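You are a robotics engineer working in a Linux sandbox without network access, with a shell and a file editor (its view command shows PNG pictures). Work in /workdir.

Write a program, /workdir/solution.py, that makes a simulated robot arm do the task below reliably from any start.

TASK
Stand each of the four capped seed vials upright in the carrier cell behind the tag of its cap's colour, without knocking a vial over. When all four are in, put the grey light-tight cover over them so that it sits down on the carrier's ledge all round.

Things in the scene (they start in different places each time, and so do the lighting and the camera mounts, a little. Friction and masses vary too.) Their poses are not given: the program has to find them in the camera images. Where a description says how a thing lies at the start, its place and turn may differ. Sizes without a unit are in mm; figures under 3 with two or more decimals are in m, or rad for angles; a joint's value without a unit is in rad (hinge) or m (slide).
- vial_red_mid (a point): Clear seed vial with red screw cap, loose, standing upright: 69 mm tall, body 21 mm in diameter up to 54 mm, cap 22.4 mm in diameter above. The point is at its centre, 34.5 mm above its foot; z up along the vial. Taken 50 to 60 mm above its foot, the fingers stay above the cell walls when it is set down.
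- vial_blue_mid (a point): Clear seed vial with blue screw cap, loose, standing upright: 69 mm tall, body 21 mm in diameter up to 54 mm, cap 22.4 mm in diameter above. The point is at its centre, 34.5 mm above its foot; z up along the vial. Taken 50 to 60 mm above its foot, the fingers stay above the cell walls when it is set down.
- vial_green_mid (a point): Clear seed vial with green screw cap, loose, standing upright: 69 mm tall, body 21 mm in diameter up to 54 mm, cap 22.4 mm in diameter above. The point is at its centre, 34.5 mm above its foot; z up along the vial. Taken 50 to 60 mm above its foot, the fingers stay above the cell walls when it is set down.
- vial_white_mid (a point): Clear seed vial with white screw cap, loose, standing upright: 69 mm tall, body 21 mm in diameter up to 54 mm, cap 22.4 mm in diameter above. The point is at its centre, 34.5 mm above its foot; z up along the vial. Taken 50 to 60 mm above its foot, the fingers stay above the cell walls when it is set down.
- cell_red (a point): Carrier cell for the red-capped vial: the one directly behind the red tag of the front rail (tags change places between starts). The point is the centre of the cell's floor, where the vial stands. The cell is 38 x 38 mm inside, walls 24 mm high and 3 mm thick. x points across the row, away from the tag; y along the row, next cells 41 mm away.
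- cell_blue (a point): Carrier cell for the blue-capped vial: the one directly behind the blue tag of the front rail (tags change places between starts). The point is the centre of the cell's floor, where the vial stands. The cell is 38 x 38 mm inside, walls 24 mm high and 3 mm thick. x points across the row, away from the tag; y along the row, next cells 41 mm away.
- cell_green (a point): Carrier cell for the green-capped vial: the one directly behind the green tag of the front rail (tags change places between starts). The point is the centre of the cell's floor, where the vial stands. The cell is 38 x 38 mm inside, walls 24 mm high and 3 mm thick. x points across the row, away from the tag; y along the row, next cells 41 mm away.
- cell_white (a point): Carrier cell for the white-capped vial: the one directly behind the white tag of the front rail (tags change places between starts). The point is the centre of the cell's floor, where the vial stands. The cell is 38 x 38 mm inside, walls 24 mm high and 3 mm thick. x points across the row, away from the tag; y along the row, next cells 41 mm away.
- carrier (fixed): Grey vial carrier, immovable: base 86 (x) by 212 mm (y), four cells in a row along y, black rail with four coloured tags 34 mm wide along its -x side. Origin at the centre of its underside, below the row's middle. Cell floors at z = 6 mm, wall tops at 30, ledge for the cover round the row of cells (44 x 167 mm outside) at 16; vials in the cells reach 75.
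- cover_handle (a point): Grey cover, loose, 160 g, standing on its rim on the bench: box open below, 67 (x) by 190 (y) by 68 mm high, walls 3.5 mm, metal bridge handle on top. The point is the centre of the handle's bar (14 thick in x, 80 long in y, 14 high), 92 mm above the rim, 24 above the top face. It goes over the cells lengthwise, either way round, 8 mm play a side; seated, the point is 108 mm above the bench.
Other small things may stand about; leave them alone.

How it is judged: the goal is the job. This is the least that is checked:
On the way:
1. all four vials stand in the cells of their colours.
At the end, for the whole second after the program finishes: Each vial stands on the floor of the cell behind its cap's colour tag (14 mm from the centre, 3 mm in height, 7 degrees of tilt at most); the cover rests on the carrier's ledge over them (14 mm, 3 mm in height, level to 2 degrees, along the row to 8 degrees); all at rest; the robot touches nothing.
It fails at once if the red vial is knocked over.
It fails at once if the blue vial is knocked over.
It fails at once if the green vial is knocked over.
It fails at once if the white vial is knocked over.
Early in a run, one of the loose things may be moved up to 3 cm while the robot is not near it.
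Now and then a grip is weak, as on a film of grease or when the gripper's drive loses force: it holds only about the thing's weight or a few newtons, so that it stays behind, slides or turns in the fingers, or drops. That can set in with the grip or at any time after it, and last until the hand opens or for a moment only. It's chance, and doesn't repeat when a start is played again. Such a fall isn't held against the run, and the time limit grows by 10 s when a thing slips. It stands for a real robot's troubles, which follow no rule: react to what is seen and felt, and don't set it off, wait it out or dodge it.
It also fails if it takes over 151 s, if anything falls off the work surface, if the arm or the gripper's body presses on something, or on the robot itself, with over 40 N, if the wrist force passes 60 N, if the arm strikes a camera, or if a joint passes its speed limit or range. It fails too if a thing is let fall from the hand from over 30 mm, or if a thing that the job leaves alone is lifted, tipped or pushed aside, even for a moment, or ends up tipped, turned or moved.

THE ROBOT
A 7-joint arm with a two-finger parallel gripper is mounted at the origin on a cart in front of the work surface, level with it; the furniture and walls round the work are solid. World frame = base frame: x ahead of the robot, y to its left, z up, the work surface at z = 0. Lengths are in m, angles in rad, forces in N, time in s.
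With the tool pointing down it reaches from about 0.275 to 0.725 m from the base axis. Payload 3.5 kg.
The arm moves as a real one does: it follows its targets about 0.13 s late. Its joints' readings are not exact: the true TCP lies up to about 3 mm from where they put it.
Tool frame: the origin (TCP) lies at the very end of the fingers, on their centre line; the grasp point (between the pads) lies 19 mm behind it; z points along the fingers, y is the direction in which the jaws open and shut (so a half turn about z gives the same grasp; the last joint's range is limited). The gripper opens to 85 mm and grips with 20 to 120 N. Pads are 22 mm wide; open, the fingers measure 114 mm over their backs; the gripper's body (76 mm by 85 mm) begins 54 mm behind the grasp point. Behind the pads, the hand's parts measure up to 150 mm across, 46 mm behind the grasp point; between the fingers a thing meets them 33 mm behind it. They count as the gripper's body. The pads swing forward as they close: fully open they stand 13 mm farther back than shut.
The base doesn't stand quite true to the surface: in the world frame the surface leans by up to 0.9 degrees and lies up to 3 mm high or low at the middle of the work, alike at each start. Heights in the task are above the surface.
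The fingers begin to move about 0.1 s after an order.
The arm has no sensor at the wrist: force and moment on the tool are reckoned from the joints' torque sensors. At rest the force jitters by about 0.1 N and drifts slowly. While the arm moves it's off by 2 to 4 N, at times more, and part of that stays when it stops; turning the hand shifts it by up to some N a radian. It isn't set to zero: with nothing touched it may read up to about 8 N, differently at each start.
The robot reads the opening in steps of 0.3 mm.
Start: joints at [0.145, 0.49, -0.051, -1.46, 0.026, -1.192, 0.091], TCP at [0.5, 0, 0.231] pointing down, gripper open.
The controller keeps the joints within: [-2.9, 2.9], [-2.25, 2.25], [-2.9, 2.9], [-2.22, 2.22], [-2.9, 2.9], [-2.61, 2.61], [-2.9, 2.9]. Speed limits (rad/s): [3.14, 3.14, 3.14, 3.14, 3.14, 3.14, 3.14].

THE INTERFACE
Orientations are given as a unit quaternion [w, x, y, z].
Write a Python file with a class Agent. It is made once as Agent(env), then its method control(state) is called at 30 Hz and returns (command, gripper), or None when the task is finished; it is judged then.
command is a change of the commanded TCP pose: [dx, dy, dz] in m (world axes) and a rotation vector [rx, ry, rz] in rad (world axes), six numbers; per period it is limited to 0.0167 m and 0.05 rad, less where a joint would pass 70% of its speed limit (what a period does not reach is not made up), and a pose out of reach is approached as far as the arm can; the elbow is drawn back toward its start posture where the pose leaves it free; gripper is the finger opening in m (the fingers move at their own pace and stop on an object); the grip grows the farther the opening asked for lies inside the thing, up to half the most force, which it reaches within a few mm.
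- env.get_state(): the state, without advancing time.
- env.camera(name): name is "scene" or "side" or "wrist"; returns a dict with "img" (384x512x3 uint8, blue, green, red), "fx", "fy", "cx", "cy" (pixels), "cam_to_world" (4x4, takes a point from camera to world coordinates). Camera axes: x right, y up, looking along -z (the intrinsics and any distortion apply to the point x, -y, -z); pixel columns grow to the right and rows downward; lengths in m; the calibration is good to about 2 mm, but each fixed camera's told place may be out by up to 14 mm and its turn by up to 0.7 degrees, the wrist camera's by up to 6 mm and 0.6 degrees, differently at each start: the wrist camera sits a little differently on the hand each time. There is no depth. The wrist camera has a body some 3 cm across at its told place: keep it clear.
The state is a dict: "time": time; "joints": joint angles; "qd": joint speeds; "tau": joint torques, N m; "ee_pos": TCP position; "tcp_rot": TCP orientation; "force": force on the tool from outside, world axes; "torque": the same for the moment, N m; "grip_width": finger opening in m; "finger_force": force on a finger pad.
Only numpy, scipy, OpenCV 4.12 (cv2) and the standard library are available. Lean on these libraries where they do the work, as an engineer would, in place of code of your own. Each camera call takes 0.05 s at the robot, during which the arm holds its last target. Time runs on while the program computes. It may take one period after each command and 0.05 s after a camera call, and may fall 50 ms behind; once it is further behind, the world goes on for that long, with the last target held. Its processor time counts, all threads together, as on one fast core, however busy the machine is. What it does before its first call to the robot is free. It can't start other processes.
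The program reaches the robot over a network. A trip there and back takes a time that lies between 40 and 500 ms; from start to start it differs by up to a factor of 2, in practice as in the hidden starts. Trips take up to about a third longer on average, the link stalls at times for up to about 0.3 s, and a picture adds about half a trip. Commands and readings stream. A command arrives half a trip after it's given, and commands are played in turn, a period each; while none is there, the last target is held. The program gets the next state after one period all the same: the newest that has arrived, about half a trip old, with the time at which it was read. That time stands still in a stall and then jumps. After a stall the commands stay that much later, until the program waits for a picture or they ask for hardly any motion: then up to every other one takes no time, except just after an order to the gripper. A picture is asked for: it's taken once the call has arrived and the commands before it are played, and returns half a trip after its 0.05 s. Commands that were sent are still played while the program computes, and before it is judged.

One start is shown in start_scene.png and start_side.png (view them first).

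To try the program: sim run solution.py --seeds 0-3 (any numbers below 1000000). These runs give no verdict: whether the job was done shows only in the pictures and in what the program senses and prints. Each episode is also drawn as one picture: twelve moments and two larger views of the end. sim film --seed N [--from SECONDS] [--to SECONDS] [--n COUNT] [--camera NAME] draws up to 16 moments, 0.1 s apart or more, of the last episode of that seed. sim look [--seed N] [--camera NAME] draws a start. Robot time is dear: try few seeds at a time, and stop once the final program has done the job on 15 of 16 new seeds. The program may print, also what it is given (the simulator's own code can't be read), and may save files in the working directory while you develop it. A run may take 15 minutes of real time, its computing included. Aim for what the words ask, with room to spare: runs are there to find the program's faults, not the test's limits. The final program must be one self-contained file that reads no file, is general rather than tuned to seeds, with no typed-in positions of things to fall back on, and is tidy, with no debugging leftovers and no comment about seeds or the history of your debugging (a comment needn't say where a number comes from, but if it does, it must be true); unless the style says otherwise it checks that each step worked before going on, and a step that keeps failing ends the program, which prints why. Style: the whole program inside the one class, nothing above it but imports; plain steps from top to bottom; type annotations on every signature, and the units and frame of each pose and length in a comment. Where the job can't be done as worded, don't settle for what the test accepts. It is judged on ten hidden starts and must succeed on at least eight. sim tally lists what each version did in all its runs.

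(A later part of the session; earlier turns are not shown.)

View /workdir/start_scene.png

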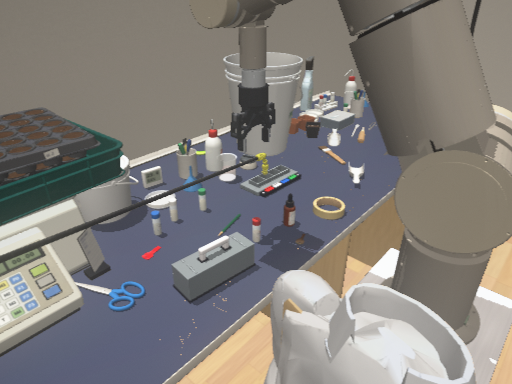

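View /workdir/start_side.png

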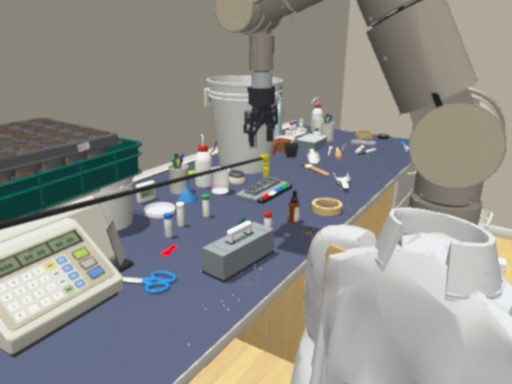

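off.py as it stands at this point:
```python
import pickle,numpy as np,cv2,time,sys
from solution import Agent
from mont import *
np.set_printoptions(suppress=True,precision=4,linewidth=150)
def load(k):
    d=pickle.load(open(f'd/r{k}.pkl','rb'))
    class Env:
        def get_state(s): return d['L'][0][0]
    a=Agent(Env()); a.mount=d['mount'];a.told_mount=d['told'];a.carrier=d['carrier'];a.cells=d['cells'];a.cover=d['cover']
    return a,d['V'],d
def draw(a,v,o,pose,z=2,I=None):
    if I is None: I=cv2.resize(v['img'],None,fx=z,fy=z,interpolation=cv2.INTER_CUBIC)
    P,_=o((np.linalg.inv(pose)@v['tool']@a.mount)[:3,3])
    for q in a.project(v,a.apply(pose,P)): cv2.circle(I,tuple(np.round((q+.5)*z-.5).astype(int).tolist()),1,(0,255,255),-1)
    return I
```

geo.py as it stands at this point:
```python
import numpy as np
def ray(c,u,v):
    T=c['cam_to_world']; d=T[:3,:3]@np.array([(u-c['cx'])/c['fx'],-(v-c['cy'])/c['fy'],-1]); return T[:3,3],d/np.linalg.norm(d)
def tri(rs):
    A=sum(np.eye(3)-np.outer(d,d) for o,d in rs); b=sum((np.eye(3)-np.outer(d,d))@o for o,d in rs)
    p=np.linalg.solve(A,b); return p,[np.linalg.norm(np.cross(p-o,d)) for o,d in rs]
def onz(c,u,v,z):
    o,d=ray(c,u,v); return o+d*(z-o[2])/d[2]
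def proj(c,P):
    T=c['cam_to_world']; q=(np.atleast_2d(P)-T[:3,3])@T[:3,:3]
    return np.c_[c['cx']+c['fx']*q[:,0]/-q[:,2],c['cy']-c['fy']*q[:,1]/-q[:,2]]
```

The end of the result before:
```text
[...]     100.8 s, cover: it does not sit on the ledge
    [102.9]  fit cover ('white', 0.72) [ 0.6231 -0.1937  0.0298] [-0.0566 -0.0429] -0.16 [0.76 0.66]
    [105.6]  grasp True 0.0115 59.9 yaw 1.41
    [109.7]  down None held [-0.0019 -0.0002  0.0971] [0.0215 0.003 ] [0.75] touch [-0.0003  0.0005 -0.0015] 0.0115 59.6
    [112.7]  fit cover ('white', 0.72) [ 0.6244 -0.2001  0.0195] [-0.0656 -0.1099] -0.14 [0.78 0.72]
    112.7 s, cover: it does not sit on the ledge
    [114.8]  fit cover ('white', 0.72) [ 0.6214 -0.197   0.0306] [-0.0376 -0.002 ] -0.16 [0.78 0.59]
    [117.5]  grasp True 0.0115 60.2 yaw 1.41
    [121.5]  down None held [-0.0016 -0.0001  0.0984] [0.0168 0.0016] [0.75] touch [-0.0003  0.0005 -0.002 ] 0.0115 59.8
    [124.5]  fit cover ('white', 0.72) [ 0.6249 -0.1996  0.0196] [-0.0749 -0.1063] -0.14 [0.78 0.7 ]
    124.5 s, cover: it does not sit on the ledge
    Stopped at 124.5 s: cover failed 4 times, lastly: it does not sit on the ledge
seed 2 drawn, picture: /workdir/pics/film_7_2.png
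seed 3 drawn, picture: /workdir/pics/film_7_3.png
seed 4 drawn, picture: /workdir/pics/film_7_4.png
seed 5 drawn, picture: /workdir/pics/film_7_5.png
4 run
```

```bash
cd /workdir; python3 - <<'E'
from off import *
a,V,d=load(30689)
for s,p,o,h in d['L'][::2]:
    if 58.3<s['time']<60.2: print(round(s['time'],2),p[2].round(4),s['ee_pos'][2].round(4),s['force'].round(1),round(o,4),round(s['grip_width'],4),round(s['finger_force'],1))
im=[]
for k,ts in ((1174,(67.7,69.8)),(9558,(82.6,83.8,86.1)),(30689,(88.6,))):
    a,V,d=load(k)
    for t in ts:
        v=min(V,key=lambda v:abs(v['t']-t)); im.append(cv2.resize(v['img'][:280,120:400],None,fx=2.4,fy=2.4,interpolation=cv2.INTER_CUBIC))
mont(im,3)
E
```

View /workdir/m.png

```text
58.35 0.031 0.0314 [ 0.5 -2.3  0.1] 0.0203 0.0327 0.0
58.42 0.031 0.0314 [ 0.6 -2.2  0.2] 0.0164 0.0286 0.0
58.48 0.031 0.0314 [ 0.7 -2.   0.1] 0.0144 0.0249 0.0
58.55 0.031 0.0314 [ 0.1 -2.   2.2] 0.0144 0.0211 32.4
58.62 0.031 0.0315 [ 0.8 -1.9  3.2] 0.0144 0.0205 58.8
58.68 0.031 0.0315 [ 0.8 -1.9  1.5] 0.0144 0.0205 58.7
58.75 0.031 0.0315 [ 0.8 -1.8  1.6] 0.0144 0.0205 58.7
58.82 0.0316 0.0314 [ 0.7 -1.7  0.9] 0.0144 0.0218 10.1
58.88 0.0363 0.0314 [ 1.  -1.7  0.4] 0.0144 0.0224 1.2
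58.95 0.0449 0.0314 [ 0.9 -1.6  0.6] 0.0144 0.0224 0.8
59.02 0.0565 0.0314 [ 1.1 -1.7  0.1] 0.0144 0.0224 0.7
59.08 0.0702 0.0331 [ 2.  -1.2 -2.1] 0.0144 0.0224 0.7
59.15 0.0853 0.0397 [ 0.7 -1.1 -2.2] 0.0144 0.0224 0.7
59.22 0.1007 0.0513 [ 1.9 -0.6 -2.6] 0.0144 0.0224 0.6
59.28 0.1158 0.0657 [ 2.  -2.  -1.9] 0.0144 0.0221 0.1
59.35 0.1229 0.0808 [ 1.7 -1.8 -1.8] 0.0144 0.0149 0.0
59.42 0.1229 0.0962 [ 1.5 -1.1 -2.2] 0.0144 0.0143 0.0
59.48 0.1229 0.1115 [ 1.7 -1.1 -0.9] 0.0144 0.0143 0.0
59.55 0.1229 0.1233 [ 1.8 -1.5  0.2] 0.0144 0.0143 0.0
59.62 0.1229 0.126 [ 2.1 -1.4 -0.8] 0.0144 0.0143 0.0
59.84 0.1229 0.1234 [ 2.  -1.6 -1. ] 0.0144 0.0143 0.0
59.91 0.1229 0.1232 [ 2.2 -1.7 -0.7] 0.021 0.0143 0.0
59.98 0.1229 0.1231 [ 2.1 -1.6 -0.7] 0.0276 0.0143 0.0
60.04 0.1229 0.123 [ 2.1 -1.4 -0.6] 0.0341 0.0143 0.0
60.11 0.1229 0.1231 [ 2.1 -1.6 -0.6] 0.0407 0.0202 0.0
60.17 0.1229 0.123 [ 2.1 -1.5 -0.5] 0.044 0.0264 0.0
```

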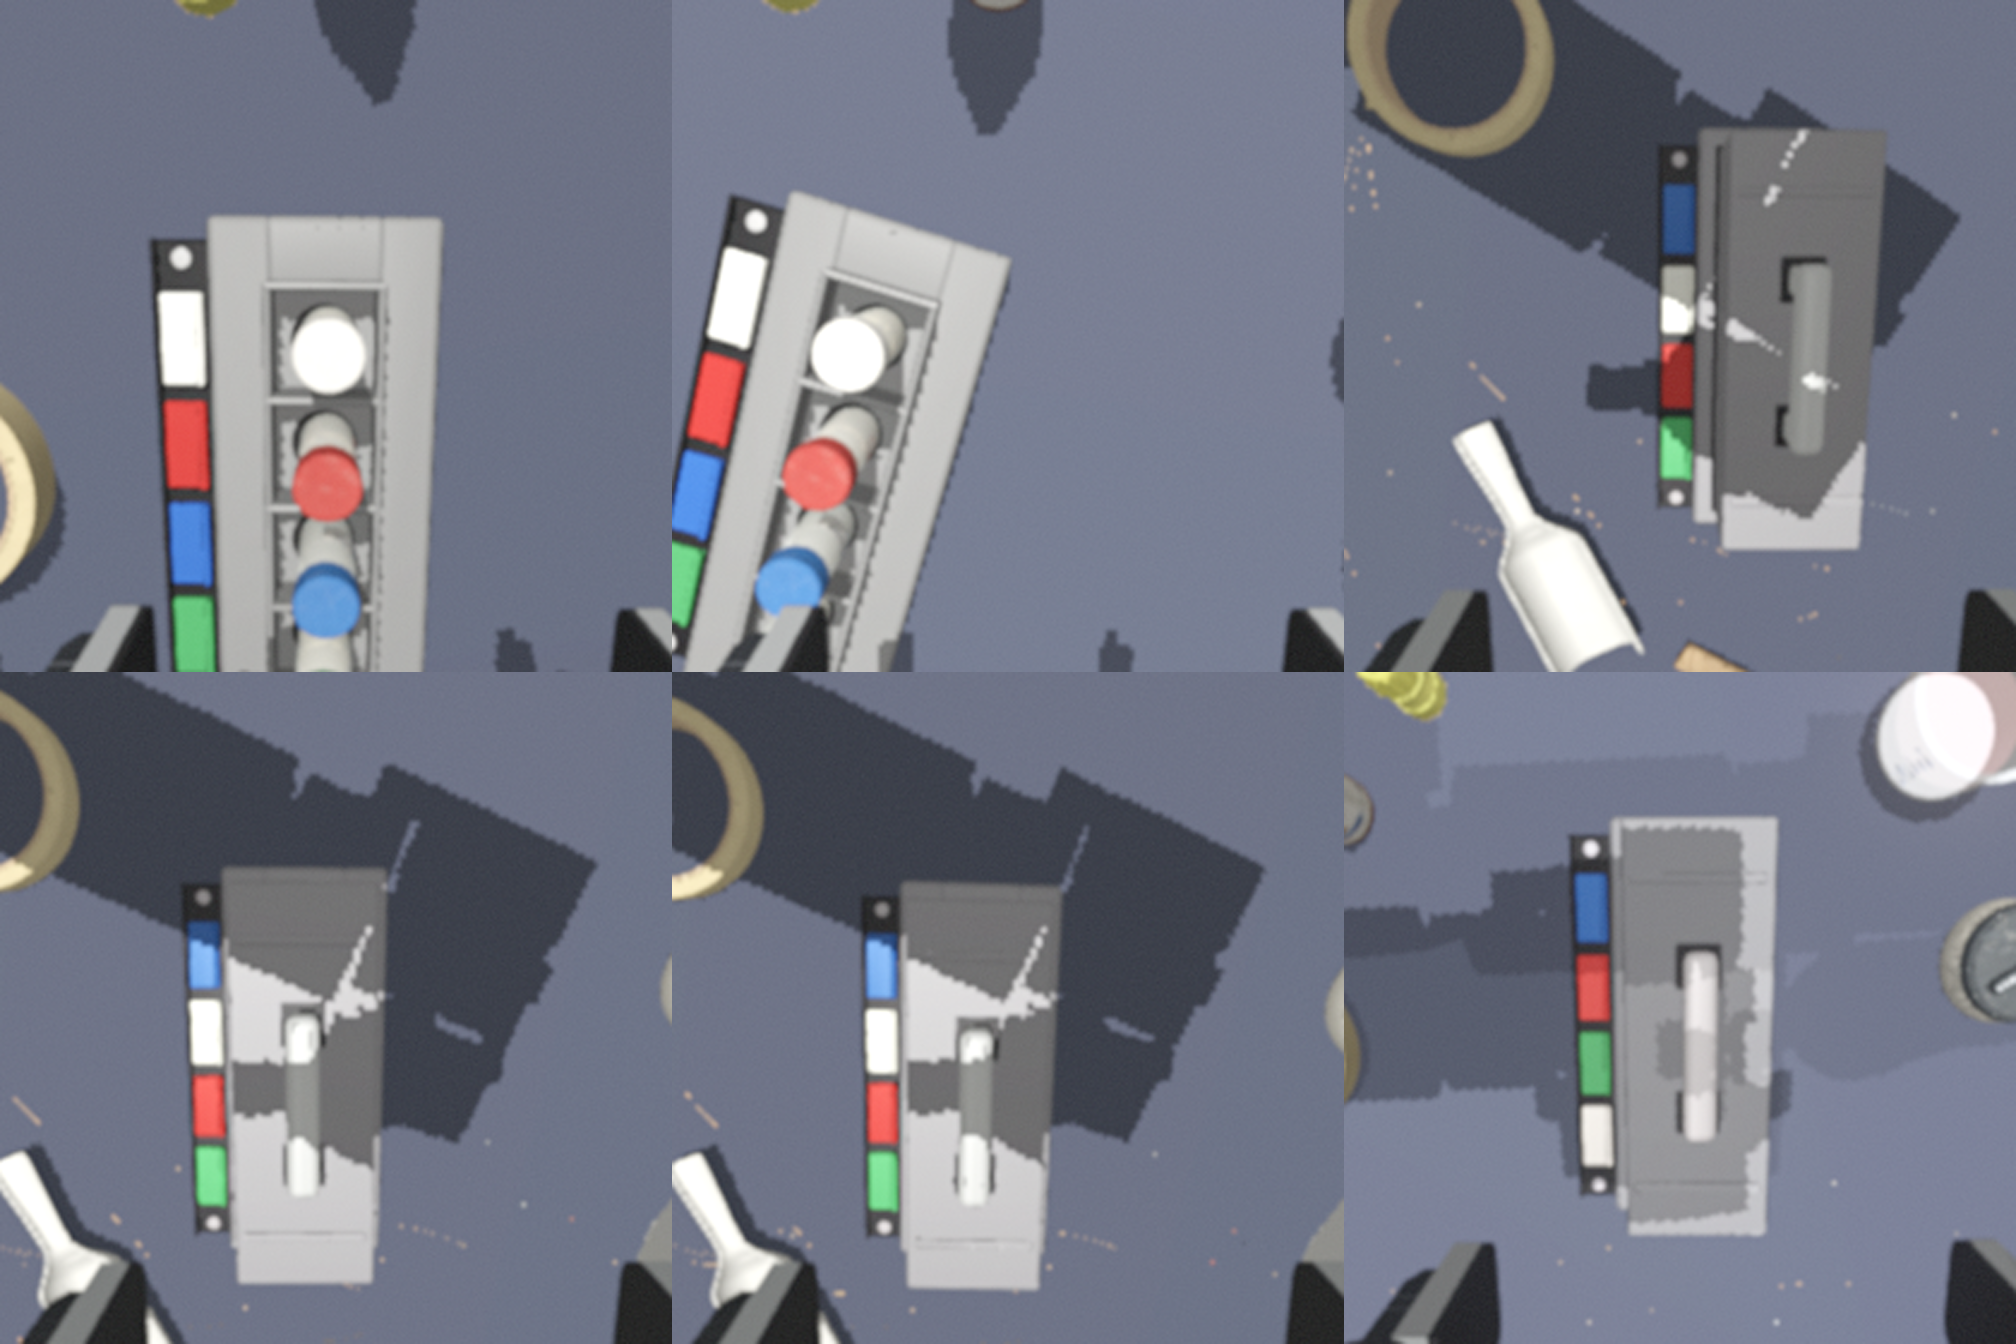

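```bash
cd /workdir; python3 - <<'E'
from off import *
im=[]
for k,ts in ((1421,(68.7,69.9)),(30689,(74.9,76.0))):
    a,V,d=load(k)
    vs=[min(V,key=lambda v:abs(v['t']-t)) for t in ts]
    p=a.find_cover(vs,a.BENCH*[[1,0],[1,1]]);p,s=a.fit(a.cover_outline,vs,p,(.02,.01,.02));print(p[:3,3],s)
    for z in (.069,.097):
      for v in vs:
        X,Y=np.meshgrid(np.arange(-25,25,.2),np.arange(-60,60,.2))
        P=np.c_[X.ravel()/1e3,Y.ravel()/1e3,np.full(X.size,z)]
        I=a.sample(v['img'],a.project(v,a.apply(p,P)).reshape(*X.shape,2)).copy()
        for x in range(25,250,50): I[::4,x]=(0,0,255)
        for y in range(0,600,50): I[y,::4]=(0,0,255)
        im.append(I)
mont(im,8)
# arm geometry
from scipy.spatial.transform import Rotation as R
from scipy.optimize import least_squares
L=d['L'][::10];Q=np.array([l[0]['joints'] for l in L]);P=np.array([l[0]['ee_pos'] for l in L])
def fk(x,Q):
    r=R.identity(len(Q));p=np.zeros((len(Q),3))
    for j,(ax,sg) in enumerate(zip('zyzyzyz',(1,1,1,-1,1,-1,1))):
        r=r*R.from_euler(ax,sg*Q[:,j:j+1])
        if j in(0,2,4,5): p=p+r.apply(x[{0:0,2:1,4:2,5:3}[j]*3:][:3])
    return p
r=least_squares(lambda x:np.r_[(fk(x,Q)-P).ravel(),1e-3*x],np.zeros(12));print(r.x.reshape(4,3),abs(r.fun).max())
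a,V,d=load(1421)
from geo import *
def cam(v): return dict(v,cam_to_world=v['tool']@a.mount)
print('hold err',[round(float(np.linalg.norm(v['tool'][:3,3]-min(d['L'],key=lambda l:abs(l[0]['time']-v['t']))[1])*1e3),1) for v in V])
E
```

View /workdir/m.png

```text
[ 0.3639  0.3546 -0.0069] [1.     0.9846]
[ 0.4208  0.1206 -0.0077] [1.     0.9921]
[[ 0.      0.1194  0.3447]
 [ 0.     -0.0993  0.4167]
 [-0.     -0.038   0.3311]
 [-0.     -0.038   0.3611]] 0.00041668996108225434
hold err [1.8, 0.8, 0.5, 1.2, 1.4, 2.2, 1.2, 1.4, 0.7, 1.4, 0.6, 0.7, 0.8, 0.9, 0.5, 1.4, 0.3, 1.9, 2.2, 0.3, 0.2, 2.4, 1.8, 0.4, 0.4, 1.4, 1.1, 0.6, 1.1, 10.0]
```

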